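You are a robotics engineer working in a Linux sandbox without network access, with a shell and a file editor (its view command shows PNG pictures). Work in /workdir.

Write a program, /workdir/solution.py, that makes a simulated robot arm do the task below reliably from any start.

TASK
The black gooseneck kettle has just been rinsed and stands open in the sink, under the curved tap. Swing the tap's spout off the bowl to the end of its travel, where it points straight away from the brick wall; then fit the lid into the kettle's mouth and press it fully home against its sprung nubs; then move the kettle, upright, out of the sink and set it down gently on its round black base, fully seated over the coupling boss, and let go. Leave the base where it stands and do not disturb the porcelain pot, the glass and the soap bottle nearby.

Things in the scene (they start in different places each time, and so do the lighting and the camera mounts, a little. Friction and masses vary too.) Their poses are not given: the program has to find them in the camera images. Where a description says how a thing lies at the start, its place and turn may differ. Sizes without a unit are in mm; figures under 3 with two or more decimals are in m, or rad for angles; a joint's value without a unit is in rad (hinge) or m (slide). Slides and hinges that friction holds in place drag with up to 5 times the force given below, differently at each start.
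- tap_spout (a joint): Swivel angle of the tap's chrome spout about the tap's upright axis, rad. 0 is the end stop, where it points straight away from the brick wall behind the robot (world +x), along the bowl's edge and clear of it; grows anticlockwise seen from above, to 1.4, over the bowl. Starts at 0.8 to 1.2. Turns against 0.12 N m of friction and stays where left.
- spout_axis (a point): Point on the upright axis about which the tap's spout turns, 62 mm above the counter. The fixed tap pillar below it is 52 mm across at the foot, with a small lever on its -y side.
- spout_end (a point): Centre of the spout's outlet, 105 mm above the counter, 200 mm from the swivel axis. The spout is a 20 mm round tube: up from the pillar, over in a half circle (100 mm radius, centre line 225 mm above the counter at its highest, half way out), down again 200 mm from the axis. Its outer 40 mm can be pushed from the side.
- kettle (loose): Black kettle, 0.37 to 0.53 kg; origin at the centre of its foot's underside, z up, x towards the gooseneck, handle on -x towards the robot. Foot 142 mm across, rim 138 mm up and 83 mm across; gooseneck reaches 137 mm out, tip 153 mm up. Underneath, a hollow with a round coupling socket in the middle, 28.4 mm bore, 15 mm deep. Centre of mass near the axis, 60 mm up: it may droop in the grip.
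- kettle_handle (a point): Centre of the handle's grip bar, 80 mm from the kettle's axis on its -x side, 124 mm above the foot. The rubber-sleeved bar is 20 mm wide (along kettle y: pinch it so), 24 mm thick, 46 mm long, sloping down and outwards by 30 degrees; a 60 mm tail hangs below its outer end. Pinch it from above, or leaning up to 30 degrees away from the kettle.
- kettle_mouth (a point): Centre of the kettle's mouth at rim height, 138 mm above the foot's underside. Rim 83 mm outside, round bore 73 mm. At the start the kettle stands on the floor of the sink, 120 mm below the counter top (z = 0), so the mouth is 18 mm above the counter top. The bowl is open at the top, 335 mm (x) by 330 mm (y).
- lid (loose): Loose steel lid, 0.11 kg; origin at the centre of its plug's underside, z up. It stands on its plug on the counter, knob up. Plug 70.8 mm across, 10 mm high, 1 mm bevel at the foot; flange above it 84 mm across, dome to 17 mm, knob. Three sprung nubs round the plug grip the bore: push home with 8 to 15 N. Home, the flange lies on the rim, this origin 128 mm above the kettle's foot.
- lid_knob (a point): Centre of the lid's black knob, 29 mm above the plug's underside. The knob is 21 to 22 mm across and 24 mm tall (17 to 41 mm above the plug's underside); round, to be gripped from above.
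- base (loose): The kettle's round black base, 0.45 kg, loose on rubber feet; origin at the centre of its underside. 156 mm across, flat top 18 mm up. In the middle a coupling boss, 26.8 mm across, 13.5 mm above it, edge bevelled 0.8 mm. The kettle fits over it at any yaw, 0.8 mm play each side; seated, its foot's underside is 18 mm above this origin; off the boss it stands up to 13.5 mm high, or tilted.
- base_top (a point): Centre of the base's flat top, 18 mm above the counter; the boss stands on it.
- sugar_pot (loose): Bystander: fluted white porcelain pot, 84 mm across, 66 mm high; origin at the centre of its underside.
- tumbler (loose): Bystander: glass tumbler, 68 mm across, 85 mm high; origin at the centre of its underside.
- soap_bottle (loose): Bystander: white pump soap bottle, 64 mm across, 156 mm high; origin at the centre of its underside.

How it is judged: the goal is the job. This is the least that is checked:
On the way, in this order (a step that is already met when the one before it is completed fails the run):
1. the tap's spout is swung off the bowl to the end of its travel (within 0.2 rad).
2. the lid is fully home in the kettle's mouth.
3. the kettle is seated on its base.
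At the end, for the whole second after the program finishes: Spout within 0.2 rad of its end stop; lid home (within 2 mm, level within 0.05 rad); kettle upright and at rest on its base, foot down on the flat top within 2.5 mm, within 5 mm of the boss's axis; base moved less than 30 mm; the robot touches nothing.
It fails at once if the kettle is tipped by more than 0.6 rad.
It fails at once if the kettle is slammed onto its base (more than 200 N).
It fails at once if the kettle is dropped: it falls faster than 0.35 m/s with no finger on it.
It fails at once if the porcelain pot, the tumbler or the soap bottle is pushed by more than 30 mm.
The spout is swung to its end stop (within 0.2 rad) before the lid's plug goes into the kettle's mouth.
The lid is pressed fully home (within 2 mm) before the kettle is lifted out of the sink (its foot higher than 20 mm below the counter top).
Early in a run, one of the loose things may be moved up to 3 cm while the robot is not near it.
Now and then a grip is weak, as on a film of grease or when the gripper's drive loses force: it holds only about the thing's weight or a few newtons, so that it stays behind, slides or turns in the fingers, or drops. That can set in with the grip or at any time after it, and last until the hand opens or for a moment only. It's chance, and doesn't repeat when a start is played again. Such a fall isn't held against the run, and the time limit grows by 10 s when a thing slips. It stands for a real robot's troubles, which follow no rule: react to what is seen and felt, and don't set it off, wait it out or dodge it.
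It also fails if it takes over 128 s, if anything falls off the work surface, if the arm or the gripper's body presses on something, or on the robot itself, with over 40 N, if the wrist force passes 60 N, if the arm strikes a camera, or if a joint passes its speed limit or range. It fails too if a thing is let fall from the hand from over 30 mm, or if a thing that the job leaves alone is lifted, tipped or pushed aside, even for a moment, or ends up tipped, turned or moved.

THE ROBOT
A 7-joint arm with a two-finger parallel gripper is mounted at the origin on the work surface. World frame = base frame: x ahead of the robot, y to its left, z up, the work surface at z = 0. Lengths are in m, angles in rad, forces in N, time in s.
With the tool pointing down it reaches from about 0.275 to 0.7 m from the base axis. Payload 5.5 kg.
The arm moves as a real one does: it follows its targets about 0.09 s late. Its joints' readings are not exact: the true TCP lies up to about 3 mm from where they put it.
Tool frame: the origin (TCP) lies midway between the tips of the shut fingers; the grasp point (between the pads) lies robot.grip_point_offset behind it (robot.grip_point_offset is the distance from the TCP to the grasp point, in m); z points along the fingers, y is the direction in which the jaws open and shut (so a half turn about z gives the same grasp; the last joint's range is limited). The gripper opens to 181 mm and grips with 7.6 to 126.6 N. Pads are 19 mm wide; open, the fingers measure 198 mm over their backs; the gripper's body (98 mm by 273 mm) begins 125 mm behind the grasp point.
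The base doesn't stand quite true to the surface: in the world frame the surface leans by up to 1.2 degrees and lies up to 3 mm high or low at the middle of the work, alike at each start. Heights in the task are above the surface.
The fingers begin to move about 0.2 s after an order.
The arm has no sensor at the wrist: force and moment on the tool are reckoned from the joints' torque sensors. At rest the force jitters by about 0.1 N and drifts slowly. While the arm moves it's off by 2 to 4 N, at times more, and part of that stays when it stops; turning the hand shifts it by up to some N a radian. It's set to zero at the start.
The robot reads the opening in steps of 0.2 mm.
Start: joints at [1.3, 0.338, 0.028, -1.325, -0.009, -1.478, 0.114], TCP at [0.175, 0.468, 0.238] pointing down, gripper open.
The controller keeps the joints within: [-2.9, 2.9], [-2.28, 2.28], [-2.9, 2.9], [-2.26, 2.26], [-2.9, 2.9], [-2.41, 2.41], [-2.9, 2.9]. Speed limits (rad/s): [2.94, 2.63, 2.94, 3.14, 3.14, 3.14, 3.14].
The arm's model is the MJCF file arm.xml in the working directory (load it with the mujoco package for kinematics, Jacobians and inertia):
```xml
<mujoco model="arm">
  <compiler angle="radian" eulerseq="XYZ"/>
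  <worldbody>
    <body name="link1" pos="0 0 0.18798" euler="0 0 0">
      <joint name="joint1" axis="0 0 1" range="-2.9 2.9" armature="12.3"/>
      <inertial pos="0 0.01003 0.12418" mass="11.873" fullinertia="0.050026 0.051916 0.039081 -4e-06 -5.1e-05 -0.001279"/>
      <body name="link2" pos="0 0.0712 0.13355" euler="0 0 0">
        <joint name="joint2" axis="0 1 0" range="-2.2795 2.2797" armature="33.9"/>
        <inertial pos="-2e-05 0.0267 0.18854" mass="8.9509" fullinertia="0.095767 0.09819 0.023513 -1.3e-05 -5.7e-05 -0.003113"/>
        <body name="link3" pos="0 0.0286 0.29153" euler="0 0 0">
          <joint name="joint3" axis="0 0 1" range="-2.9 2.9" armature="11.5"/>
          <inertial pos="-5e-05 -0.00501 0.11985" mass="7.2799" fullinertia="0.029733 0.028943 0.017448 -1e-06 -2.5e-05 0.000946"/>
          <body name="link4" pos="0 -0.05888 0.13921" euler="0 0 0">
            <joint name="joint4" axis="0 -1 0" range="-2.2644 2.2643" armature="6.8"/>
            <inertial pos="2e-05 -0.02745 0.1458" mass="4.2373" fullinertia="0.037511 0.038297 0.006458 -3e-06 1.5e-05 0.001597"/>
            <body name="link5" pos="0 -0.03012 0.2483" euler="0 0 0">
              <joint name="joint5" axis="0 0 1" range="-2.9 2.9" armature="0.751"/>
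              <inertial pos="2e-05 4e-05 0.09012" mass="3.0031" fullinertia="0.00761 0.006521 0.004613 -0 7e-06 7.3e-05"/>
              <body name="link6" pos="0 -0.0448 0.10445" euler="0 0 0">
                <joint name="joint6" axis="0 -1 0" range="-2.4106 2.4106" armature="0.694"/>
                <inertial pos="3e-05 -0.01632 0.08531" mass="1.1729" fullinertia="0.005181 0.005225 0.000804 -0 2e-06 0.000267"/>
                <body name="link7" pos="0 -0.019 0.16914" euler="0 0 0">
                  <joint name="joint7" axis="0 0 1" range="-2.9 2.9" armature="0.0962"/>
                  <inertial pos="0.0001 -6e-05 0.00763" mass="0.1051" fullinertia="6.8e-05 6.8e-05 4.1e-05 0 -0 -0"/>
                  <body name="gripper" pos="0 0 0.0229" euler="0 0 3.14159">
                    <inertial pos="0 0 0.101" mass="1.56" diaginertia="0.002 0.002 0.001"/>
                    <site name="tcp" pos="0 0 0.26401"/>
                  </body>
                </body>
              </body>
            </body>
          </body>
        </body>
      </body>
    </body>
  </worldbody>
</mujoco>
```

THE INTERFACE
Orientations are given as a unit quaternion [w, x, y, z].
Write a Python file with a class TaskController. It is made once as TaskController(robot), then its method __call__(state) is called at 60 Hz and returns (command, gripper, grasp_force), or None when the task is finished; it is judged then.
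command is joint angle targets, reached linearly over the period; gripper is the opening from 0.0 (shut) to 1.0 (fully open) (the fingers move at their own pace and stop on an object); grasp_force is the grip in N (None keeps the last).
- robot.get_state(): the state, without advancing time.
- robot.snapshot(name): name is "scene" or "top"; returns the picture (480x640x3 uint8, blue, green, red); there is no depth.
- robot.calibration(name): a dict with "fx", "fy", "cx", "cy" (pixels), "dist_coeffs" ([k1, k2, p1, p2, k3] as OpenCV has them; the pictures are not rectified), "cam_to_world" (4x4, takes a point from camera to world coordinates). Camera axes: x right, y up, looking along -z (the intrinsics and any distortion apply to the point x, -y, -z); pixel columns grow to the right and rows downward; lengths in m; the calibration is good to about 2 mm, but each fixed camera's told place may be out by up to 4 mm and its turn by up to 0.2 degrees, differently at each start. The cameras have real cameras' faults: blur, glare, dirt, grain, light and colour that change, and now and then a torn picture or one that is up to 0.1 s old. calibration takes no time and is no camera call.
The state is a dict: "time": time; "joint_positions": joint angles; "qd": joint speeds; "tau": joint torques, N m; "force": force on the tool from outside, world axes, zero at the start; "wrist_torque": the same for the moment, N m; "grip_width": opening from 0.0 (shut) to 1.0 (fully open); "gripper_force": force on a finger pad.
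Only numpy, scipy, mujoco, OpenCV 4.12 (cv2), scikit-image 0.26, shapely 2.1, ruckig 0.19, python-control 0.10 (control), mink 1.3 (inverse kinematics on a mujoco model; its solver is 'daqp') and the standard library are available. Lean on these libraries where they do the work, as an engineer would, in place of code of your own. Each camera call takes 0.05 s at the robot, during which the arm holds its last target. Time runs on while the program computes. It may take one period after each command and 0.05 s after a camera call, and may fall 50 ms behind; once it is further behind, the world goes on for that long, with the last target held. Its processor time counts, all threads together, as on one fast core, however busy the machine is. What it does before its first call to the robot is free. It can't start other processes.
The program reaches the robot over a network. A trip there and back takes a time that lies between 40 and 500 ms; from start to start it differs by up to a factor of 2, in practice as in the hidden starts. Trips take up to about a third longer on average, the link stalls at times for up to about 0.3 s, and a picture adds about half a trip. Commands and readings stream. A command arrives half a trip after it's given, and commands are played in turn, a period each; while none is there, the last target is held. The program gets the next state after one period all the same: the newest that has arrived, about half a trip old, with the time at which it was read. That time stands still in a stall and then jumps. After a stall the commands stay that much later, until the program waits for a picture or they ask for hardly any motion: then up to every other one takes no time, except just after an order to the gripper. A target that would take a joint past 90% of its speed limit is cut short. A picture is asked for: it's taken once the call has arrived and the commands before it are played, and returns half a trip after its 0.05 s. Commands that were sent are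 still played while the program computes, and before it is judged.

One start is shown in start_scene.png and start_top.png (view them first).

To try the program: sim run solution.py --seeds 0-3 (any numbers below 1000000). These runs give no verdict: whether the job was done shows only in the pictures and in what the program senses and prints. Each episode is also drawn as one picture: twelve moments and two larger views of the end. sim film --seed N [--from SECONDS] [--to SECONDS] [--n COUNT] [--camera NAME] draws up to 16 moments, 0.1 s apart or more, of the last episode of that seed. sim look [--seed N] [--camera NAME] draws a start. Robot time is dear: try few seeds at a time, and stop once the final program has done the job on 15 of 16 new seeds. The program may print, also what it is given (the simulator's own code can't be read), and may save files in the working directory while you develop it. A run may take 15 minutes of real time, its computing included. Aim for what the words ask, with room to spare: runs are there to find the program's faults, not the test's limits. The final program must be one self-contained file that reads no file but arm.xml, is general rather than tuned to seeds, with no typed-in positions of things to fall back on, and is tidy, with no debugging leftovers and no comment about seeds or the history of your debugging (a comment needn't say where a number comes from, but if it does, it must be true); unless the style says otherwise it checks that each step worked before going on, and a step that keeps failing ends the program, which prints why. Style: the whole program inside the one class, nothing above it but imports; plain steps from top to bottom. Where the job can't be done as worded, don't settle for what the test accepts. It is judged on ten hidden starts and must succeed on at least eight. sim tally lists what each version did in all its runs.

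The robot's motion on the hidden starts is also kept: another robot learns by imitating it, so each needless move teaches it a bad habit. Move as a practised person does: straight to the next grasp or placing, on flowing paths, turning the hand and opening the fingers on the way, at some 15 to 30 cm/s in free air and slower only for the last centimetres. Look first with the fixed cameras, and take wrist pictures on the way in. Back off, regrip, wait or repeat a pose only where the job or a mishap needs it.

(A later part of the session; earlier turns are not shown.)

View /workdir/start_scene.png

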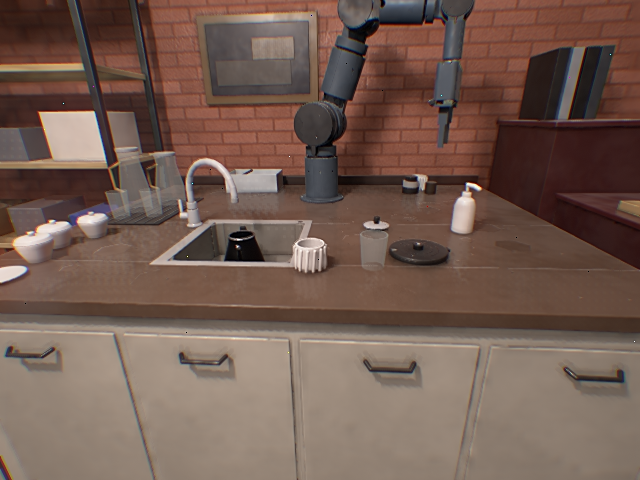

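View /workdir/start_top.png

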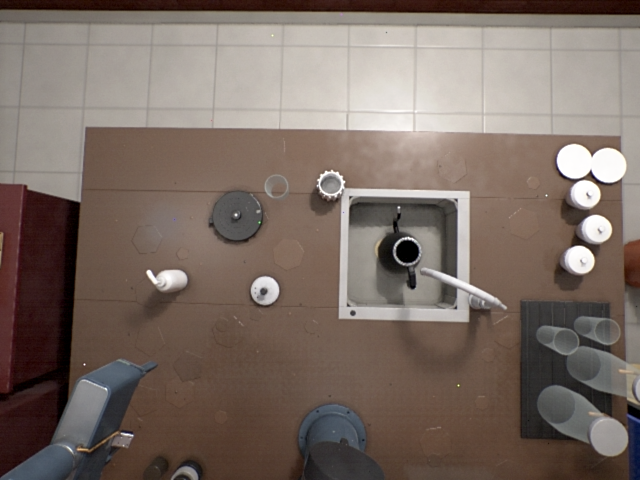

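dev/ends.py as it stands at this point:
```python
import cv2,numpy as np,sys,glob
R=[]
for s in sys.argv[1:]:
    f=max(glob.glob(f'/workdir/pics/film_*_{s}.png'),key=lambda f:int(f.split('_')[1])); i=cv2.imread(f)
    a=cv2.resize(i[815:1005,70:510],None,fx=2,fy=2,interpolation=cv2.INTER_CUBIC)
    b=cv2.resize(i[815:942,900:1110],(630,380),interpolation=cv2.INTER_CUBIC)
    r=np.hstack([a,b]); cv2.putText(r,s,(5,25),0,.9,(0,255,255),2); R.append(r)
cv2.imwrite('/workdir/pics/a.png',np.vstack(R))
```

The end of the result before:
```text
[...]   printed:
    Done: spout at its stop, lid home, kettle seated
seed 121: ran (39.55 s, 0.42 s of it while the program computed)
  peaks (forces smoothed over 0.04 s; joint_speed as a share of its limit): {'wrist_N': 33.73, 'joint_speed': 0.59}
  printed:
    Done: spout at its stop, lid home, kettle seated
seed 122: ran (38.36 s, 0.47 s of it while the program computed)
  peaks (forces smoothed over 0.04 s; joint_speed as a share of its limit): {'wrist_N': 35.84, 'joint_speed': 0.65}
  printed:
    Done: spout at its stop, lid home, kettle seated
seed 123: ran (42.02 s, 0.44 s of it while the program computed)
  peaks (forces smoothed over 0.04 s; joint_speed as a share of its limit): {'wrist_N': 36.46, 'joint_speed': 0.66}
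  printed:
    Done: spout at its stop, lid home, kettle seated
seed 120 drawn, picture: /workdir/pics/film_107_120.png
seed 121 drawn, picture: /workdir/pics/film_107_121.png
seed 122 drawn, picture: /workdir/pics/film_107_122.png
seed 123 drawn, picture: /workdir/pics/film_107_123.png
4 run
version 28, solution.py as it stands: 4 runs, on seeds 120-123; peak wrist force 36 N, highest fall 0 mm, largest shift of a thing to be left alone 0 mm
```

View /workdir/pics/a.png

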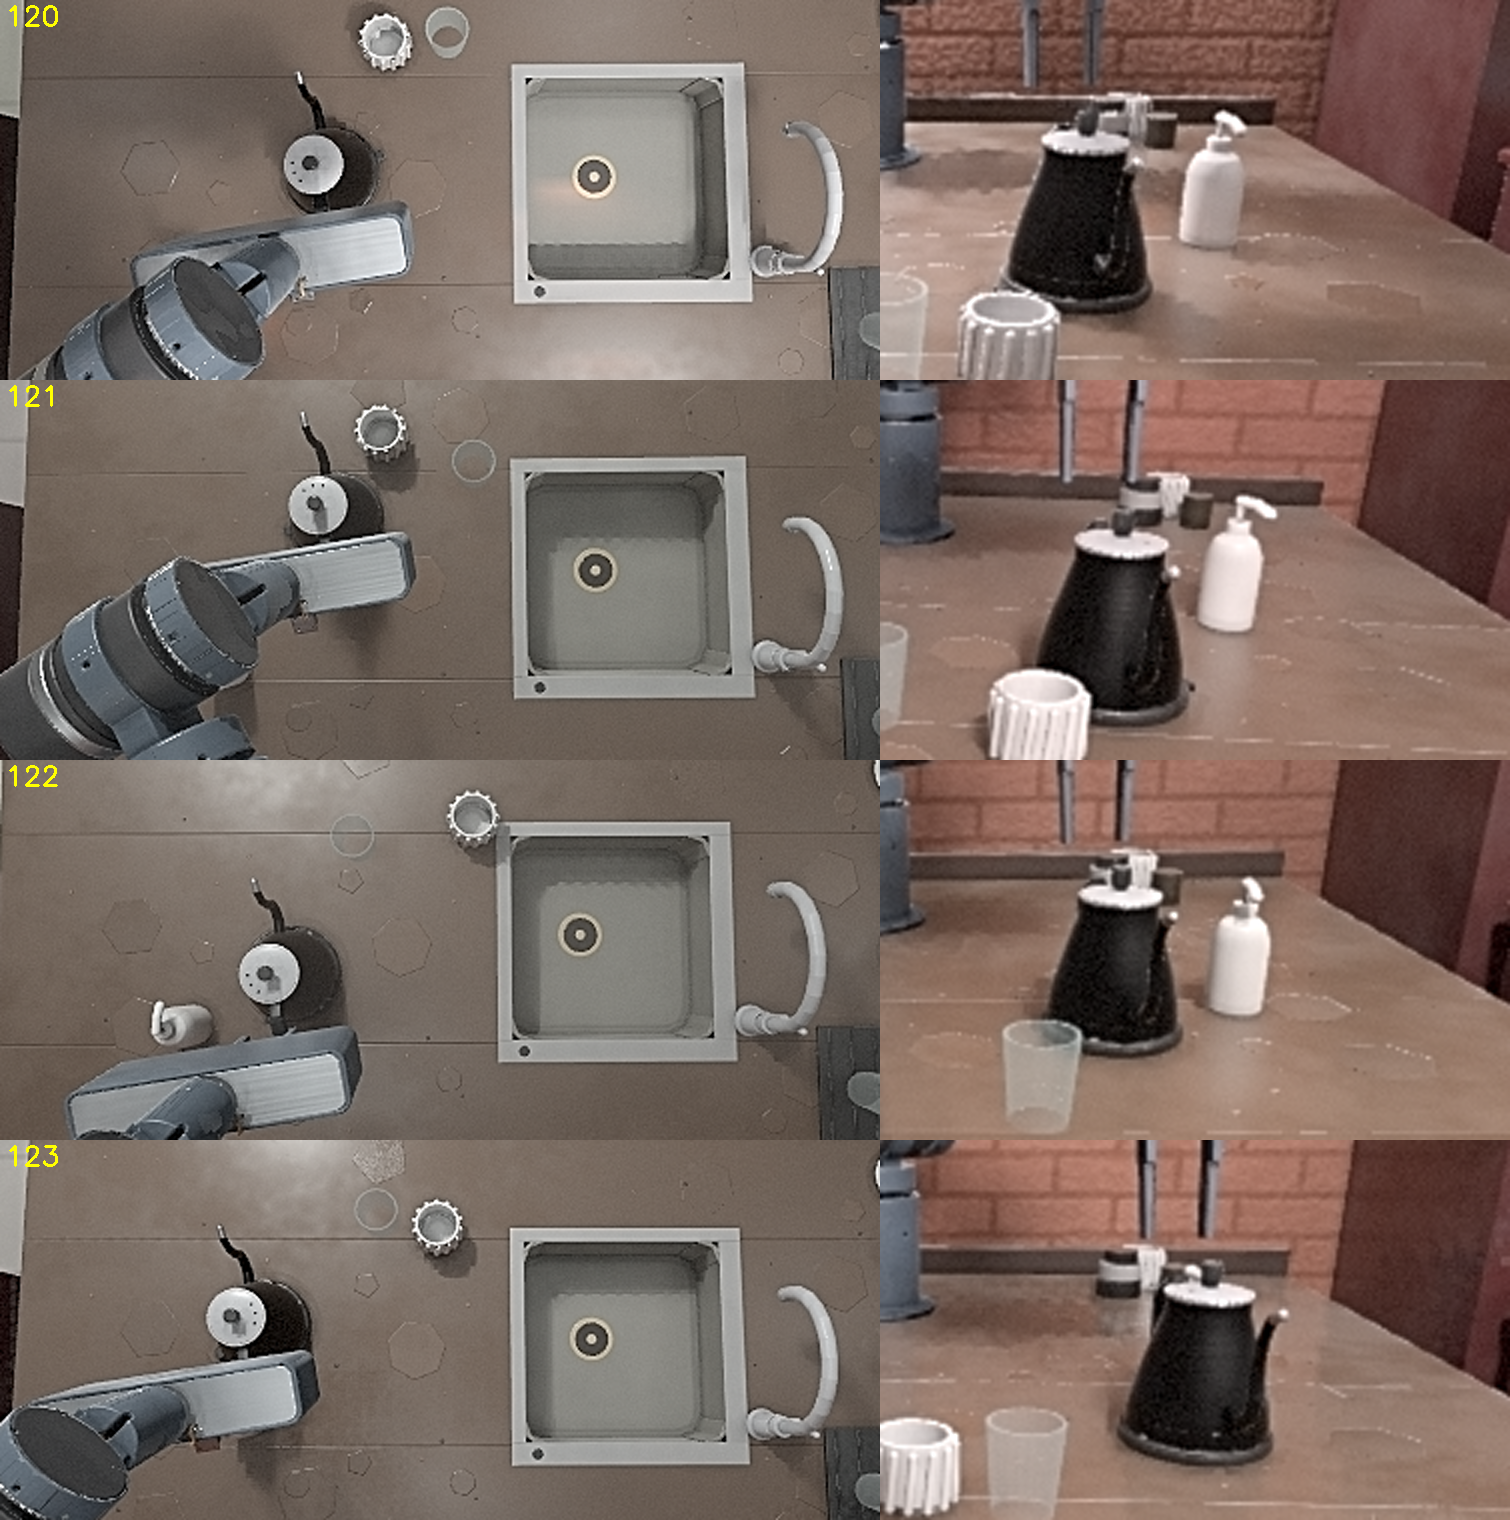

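```bash
cd /workdir && sim run solution.py --seeds 124-127; python dev/ends.py 124 125 126 127; sim tally | tail -1
```

View /workdir/pics/a.png

```text
seed 124: ran (39.14 s, 0.45 s of it while the program computed)
  peaks (forces smoothed over 0.04 s; joint_speed as a share of its limit): {'wrist_N': 37.37, 'joint_speed': 0.51}
  printed:
    Done: spout at its stop, lid home, kettle seated
seed 125: ran (39.76 s, 0.46 s of it while the program computed)
  peaks (forces smoothed over 0.04 s; joint_speed as a share of its limit): {'wrist_N': 31.13, 'joint_speed': 0.65}
  printed:
    Done: spout at its stop, lid home, kettle seated
seed 126: ran (42.02 s, 0.42 s of it while the program computed)
  peaks (forces smoothed over 0.04 s; joint_speed as a share of its limit): {'wrist_N': 34.88, 'joint_speed': 0.64}
  printed:
    Done: spout at its stop, lid home, kettle seated
seed 127: ran (39.25 s, 0.44 s of it while the program computed)
  peaks (forces smoothed over 0.04 s; joint_speed as a share of its limit): {'wrist_N': 38.7, 'joint_speed': 0.67}
  printed:
    Done: spout at its stop, lid home, kettle seated
seed 124 drawn, picture: /workdir/pics/film_111_124.png
seed 125 drawn, picture: /workdir/pics/film_111_125.png
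seed 126 drawn, picture: /workdir/pics/film_111_126.png
seed 127 drawn, picture: /workdir/pics/film_111_127.png
4 run
version 28, solution.py as it stands: 8 runs, on seeds 120-127; peak wrist force 39 N, highest fall 0 mm, largest shift of a thing to be left alone 0 mm
```

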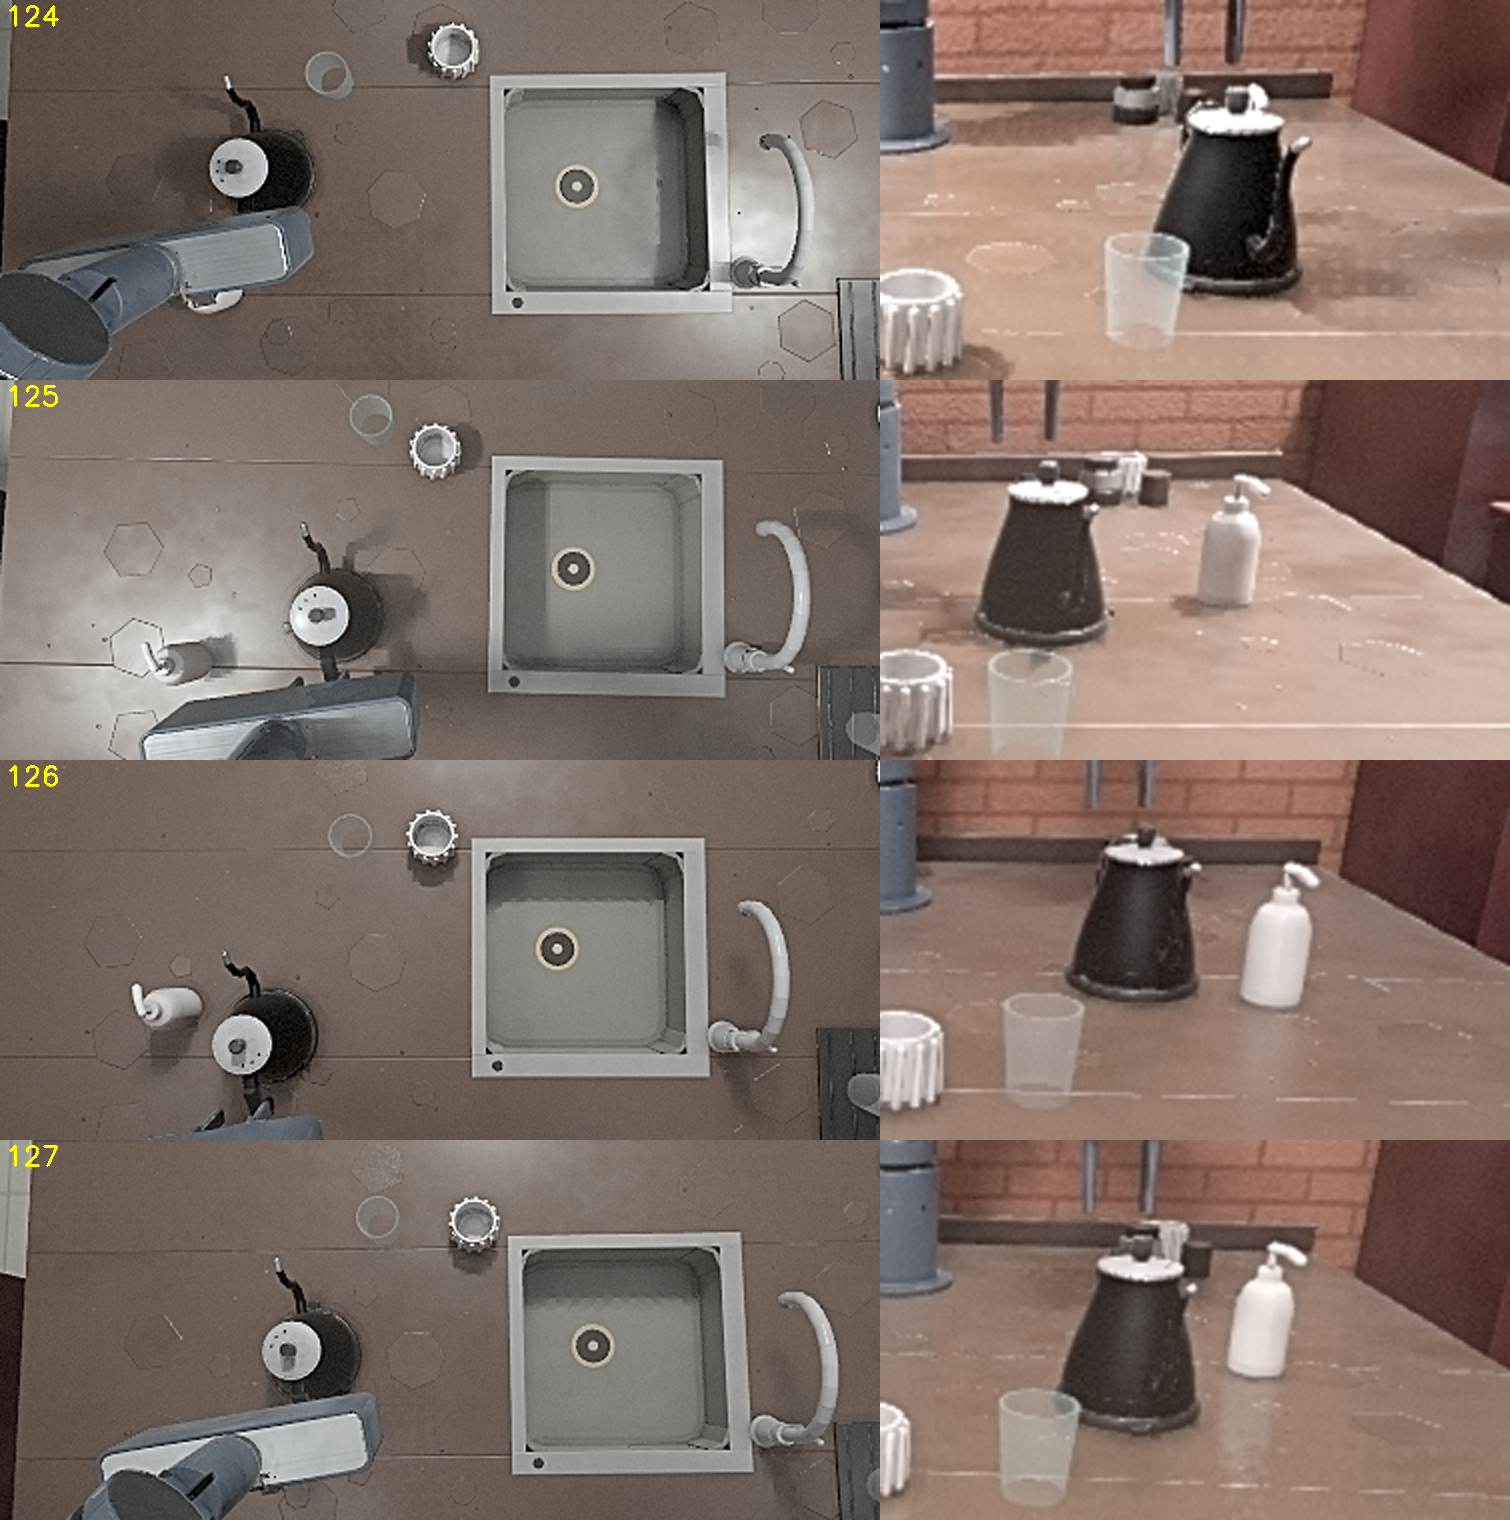

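```bash
cd /workdir && sim run solution.py --seeds 128-131; python dev/ends.py 128 129 130 131; sim tally | tail -1
```

View /workdir/pics/a.png

```text
seed 128: ran (39.31 s, 0.47 s of it while the program computed)
  peaks (forces smoothed over 0.04 s; joint_speed as a share of its limit): {'wrist_N': 35.91, 'joint_speed': 0.65}
  printed:
    Done: spout at its stop, lid home, kettle seated
seed 129: ran (38.13 s, 0.42 s of it while the program computed)
  peaks (forces smoothed over 0.04 s; joint_speed as a share of its limit): {'wrist_N': 34.85, 'joint_speed': 0.66}
  printed:
    Done: spout at its stop, lid home, kettle seated
seed 130: ran (38.53 s, 0.46 s of it while the program computed)
  peaks (forces smoothed over 0.04 s; joint_speed as a share of its limit): {'wrist_N': 36.13, 'joint_speed': 0.48}
  printed:
    Done: spout at its stop, lid home, kettle seated
seed 131: ran (42.07 s, 0.46 s of it while the program computed)
  peaks (forces smoothed over 0.04 s; joint_speed as a share of its limit): {'wrist_N': 36.17, 'joint_speed': 0.65}
  printed:
    Done: spout at its stop, lid home, kettle seated
seed 128 drawn, picture: /workdir/pics/film_115_128.png
seed 129 drawn, picture: /workdir/pics/film_115_129.png
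seed 130 drawn, picture: /workdir/pics/film_115_130.png
seed 131 drawn, picture: /workdir/pics/film_115_131.png
4 run
version 28, solution.py as it stands: 12 runs, on seeds 120-131; peak wrist force 39 N, highest fall 0 mm, largest shift of a thing to be left alone 0 mm
```

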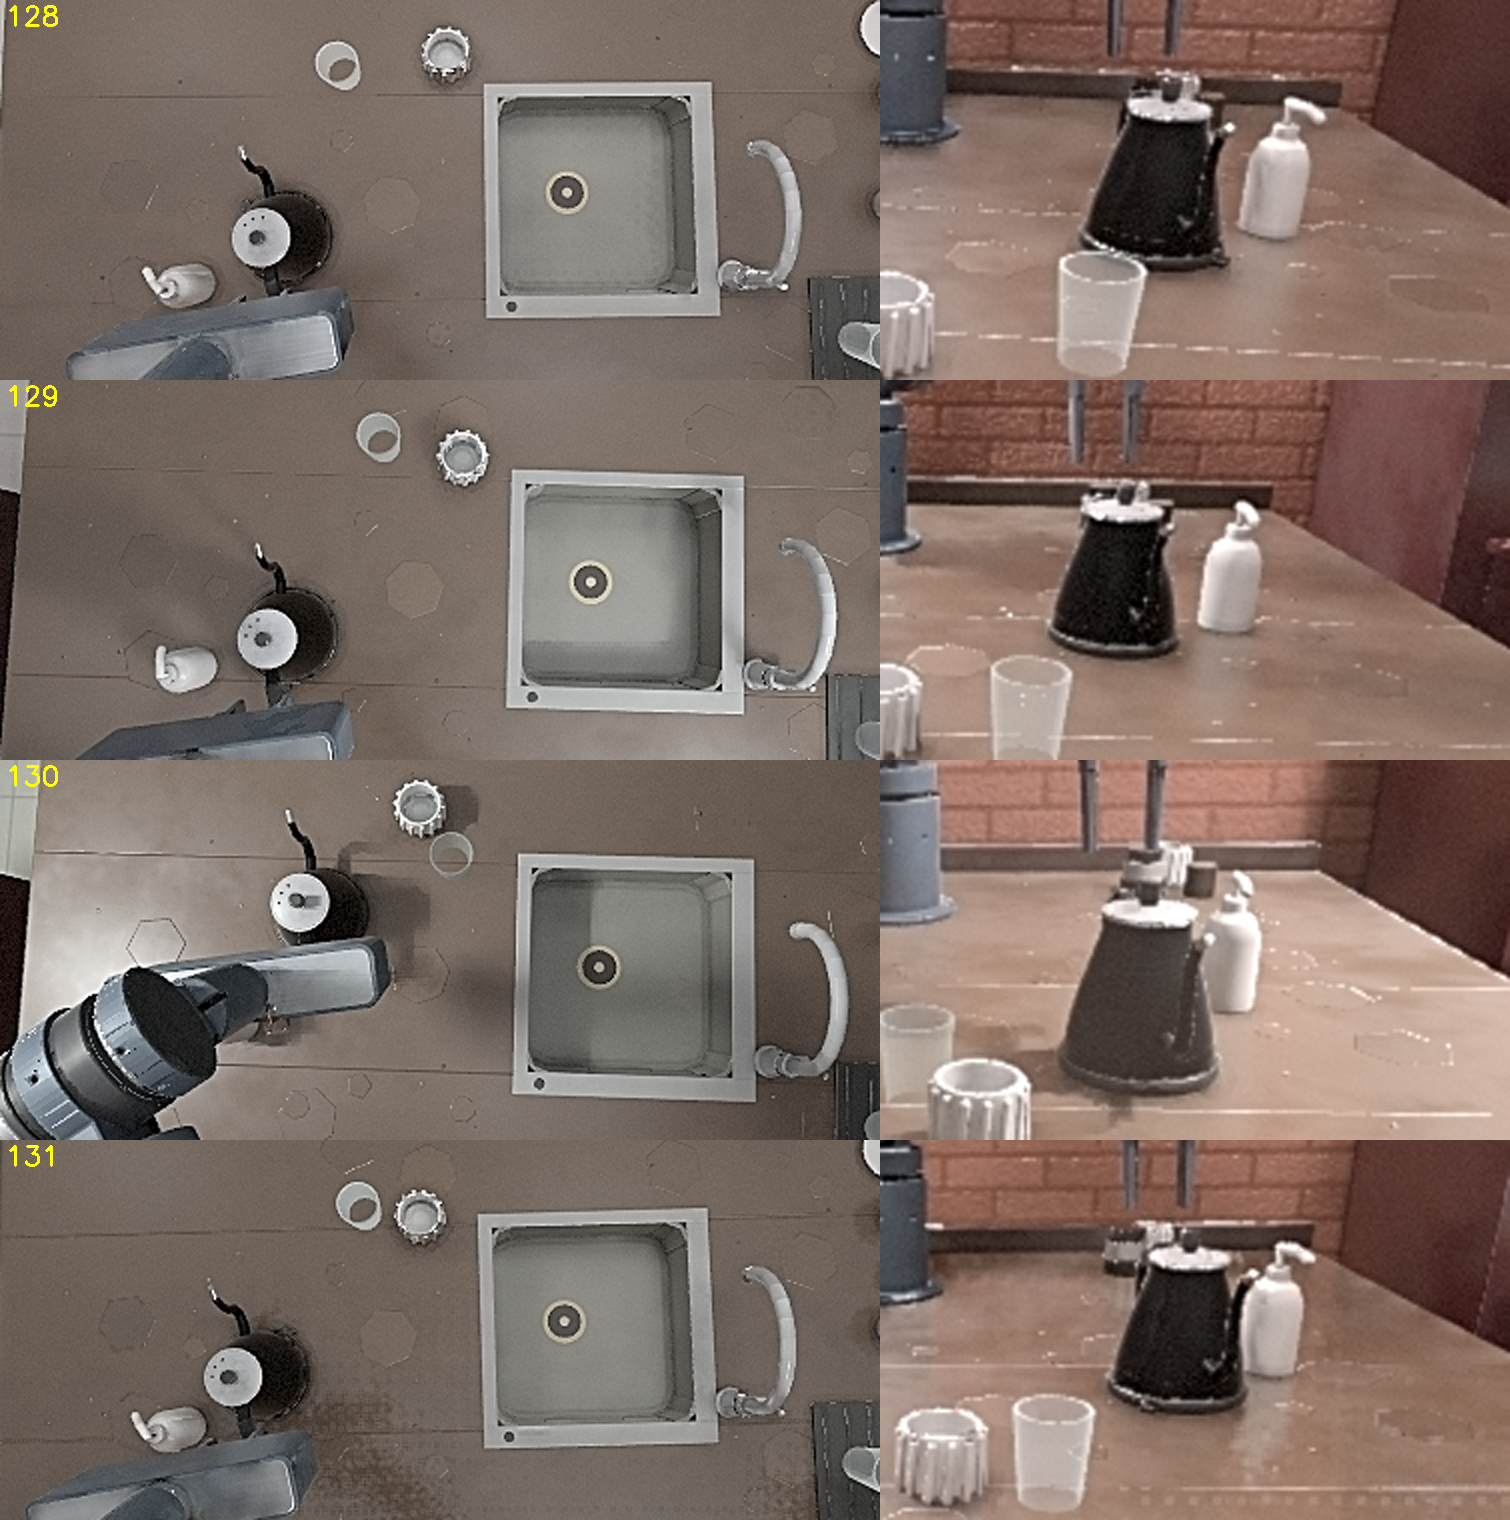

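```bash
cd /workdir && sim run solution.py --seeds 132-135; python dev/ends.py 132 133 134 135; sim tally | tail -14
```

View /workdir/pics/a.png

```text
seed 132: ran (38.72 s, 0.42 s of it while the program computed)
  peaks (forces smoothed over 0.04 s; joint_speed as a share of its limit): {'wrist_N': 42.5, 'joint_speed': 0.6}
  printed:
    Done: spout at its stop, lid home, kettle seated
seed 133: stopped at 19.54 s: the force at the wrist passed 60 N (19.54 s, 0.35 s of it while the program computed)
  peaks (forces smoothed over 0.04 s; joint_speed as a share of its limit): {'wrist_N': 60.31, 'joint_speed': 0.29}
  printed:
    Again: the lid has turned in the fingers
seed 134: ran (39.08 s, 0.42 s of it while the program computed)
  peaks (forces smoothed over 0.04 s; joint_speed as a share of its limit): {'wrist_N': 39.41, 'joint_speed': 0.64}
  printed:
    Done: spout at its stop, lid home, kettle seated
seed 135: ran (39.56 s, 0.45 s of it while the program computed)
  peaks (forces smoothed over 0.04 s; joint_speed as a share of its limit): {'wrist_N': 36.55, 'joint_speed': 0.65}
  printed:
    Done: spout at its stop, lid home, kettle seated
seed 132 drawn, picture: /workdir/pics/film_119_132.png
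seed 133 drawn, picture: /workdir/pics/film_119_133.png
seed 134 drawn, picture: /workdir/pics/film_119_134.png
seed 135 drawn, picture: /workdir/pics/film_119_135.png
4 run
versions 1-16: 51 runs
version 17, solution.py: 4 runs, on seeds 100-103; peak wrist force 40 N, highest fall 0 mm, largest shift of a thing to be left alone 0 mm
version 18, dev/logged.py: 1 runs, on seeds 100; peak wrist force 28 N, highest fall 0 mm, largest shift of a thing to be left alone 0 mm
version 19, dev/logged.py: 3 runs, on seeds 8-9,100; peak wrist force 24 N, highest fall 0 mm, largest shift of a thing to be left alone 0 mm
version 20, dev/logged.py: 1 runs, on seeds 5; peak wrist force 16 N, highest fall 0 mm, largest shift of a thing to be left alone 0 mm
version 21, solution.py: 8 runs, on seeds 104-111; peak wrist force 39 N, highest fall 0 mm, largest shift of a thing to be left alone 0 mm
version 22, dev/logged.py: 1 runs, on seeds 109; peak wrist force 0 N, highest fall 0 mm, largest shift of a thing to be left alone 0 mm
version 23, dev/logged.py: 20 runs, on seeds 200-219; peak wrist force 0 N, highest fall 0 mm, largest shift of a thing to be left alone 0 mm
version 24, solution.py: 8 runs, on seeds 109,112-118; peak wrist force 66 N, highest fall 4 mm, largest shift of a thing to be left alone 0 mm
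version 25, dev/logged.py: 2 runs, on seeds 115-116; peak wrist force 36 N, highest fall 0 mm, largest shift of a thing to be left alone 0 mm
version 26, dev/logged.py: 3 runs, on seeds 15,115,118; peak wrist force 36 N, highest fall 0 mm, largest shift of a thing to be left alone 0 mm
version 27, dev/logged.py: 1 runs, on seeds 116; peak wrist force 36 N, highest fall 4 mm, largest shift of a thing to be left alone 3 mm
version 28, solution.py as it stands: 16 runs, on seeds 120-135; peak wrist force 60 N, highest fall 3 mm, largest shift of a thing to be left alone 0 mm
```

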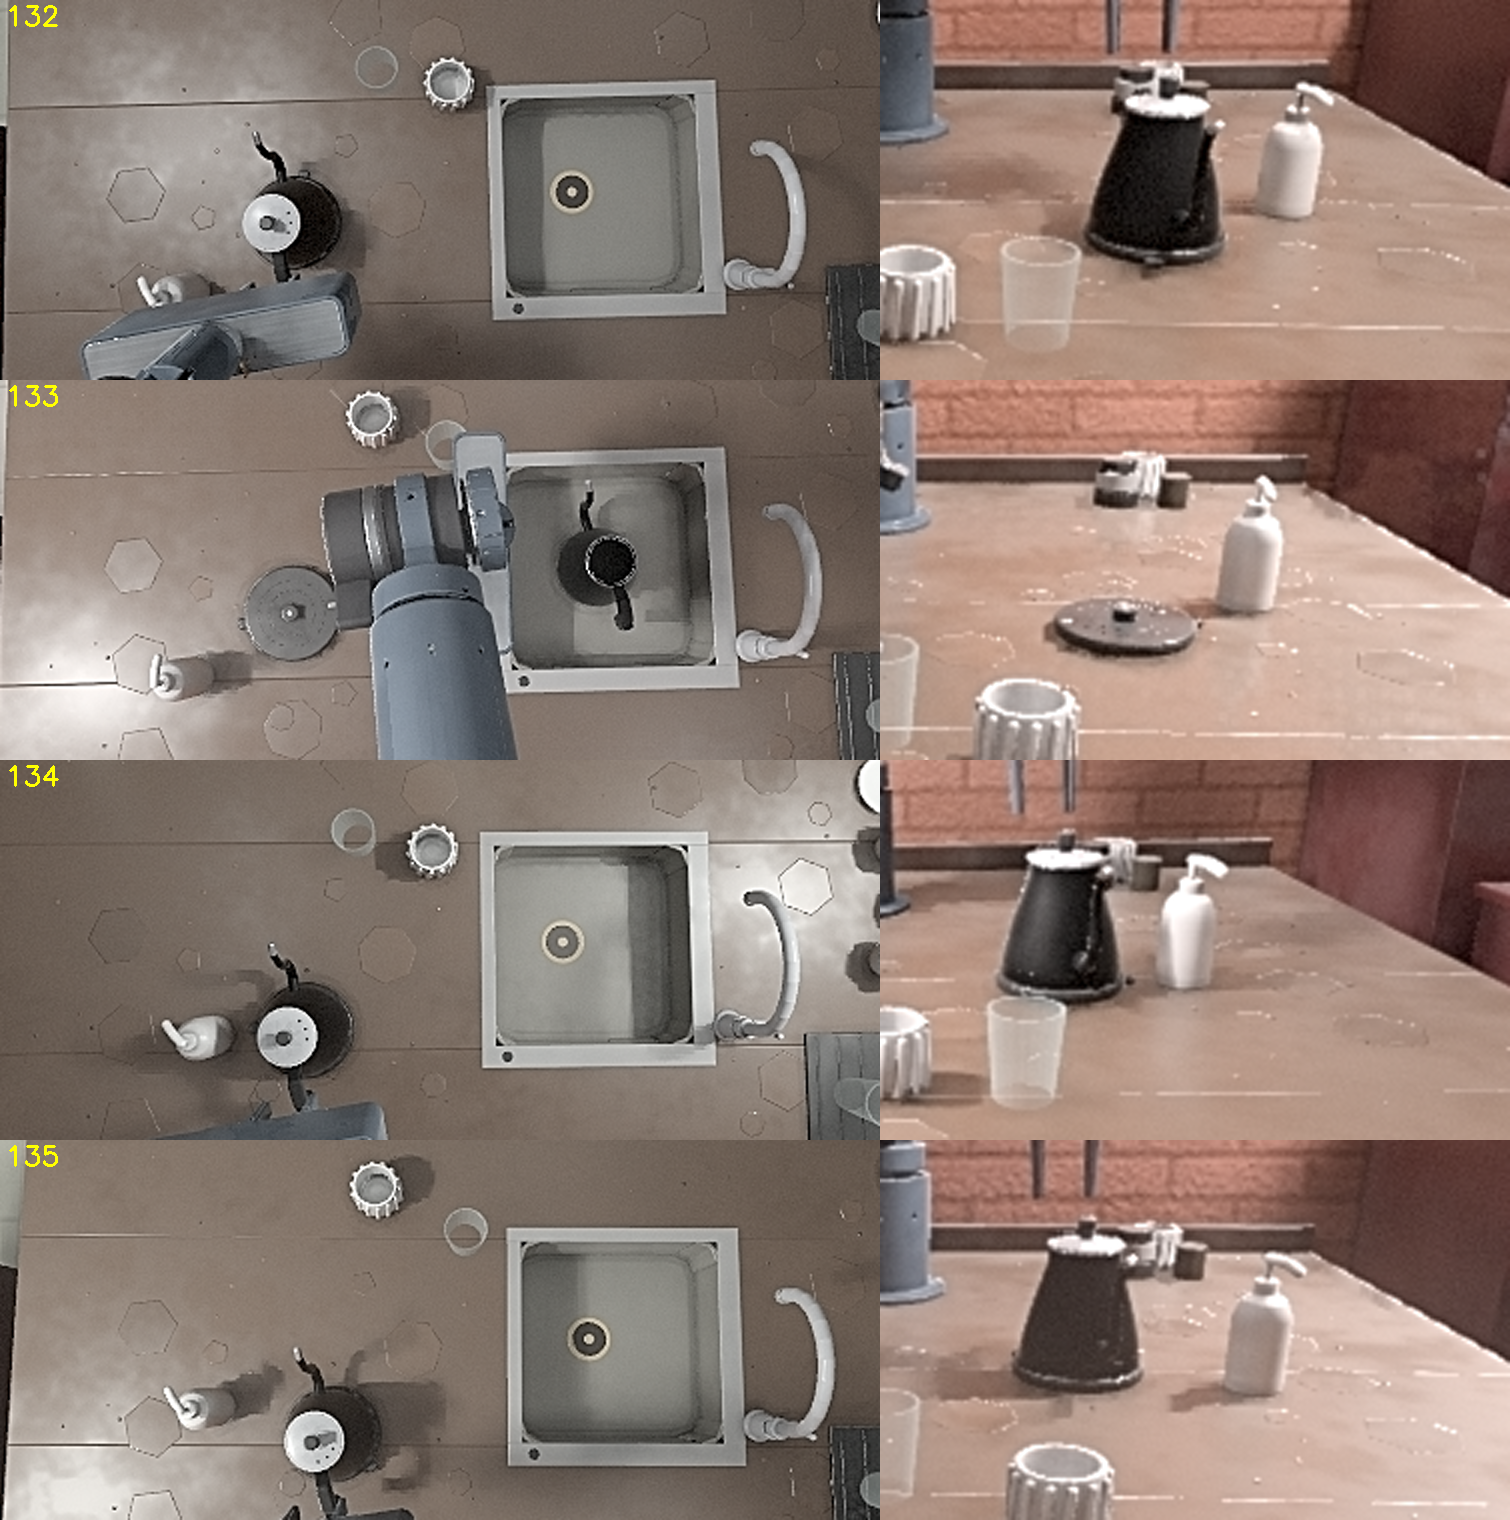

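```bash
cd /workdir && sim film --seed 133 --from 15.5 --to 19.5 --n 4 --camera scene; python - <<'E'
import cv2,glob,os,numpy as np
f=max(glob.glob('pics/part_*_133.png'),key=os.path.getmtime); i=cv2.imread(f); print(i.shape)
h,w=i.shape[0]//2,i.shape[1]//2
T=[cv2.resize(i[r*h+170:r*h+280,c*w+190:c*w+330],None,fx=5,fy=5,interpolation=cv2.INTER_CUBIC) for r in (0,1) for c in (0,1)]
cv2.imwrite('pics/a.png',np.vstack([np.hstack(T[:2]),np.hstack(T[2:])]))
E
grep -n "print(\|dbg\|seed\|open(" solution.py; python -m pyflakes solution.py 2>&1 | head; wc -l solution.py; sim tally | tail -1
```

View /workdir/pics/a.png

```text
picture: /workdir/pics/part_12_133.png
(900, 1200, 3)
108:            print("Stopped:", reason)
123:            print("Again: the spout is not at its end stop")
134:                print("Again:", mishap)
149:                print("Again:", mishap)
155:        print("Done: spout at its stop, lid home, kettle seated")
495:            print(f"Again: the grip on the {part} is weak")
856 solution.py
version 28, solution.py as it stands: 16 runs, on seeds 120-135; peak wrist force 60 N, highest fall 3 mm, largest shift of a thing to be left alone 0 mm
```

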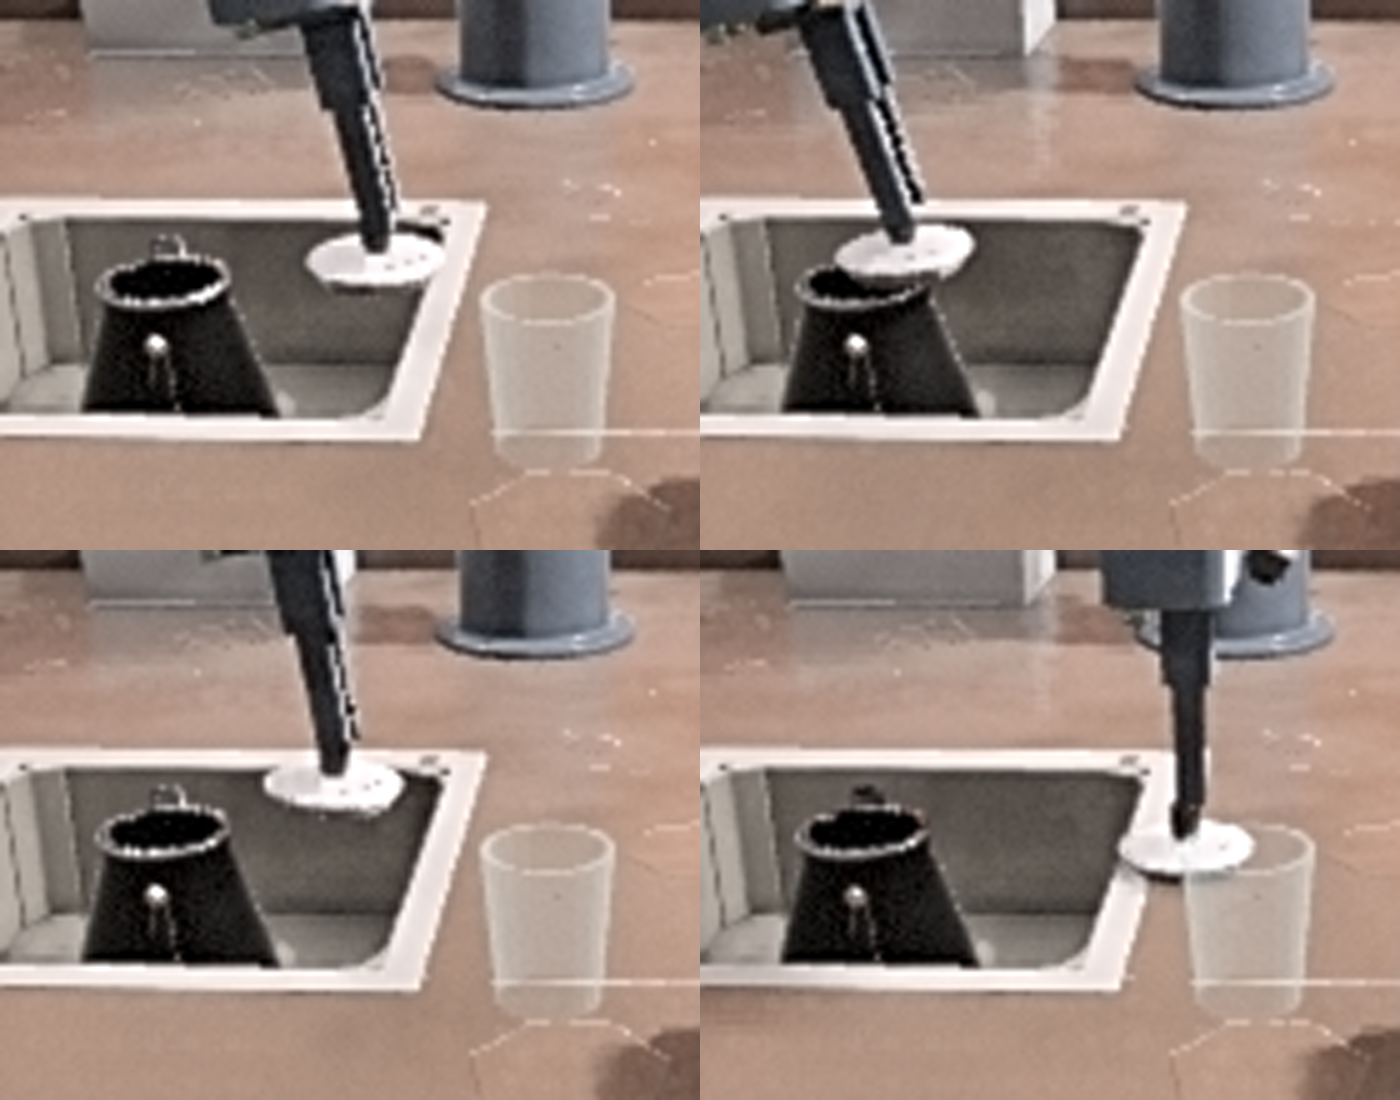

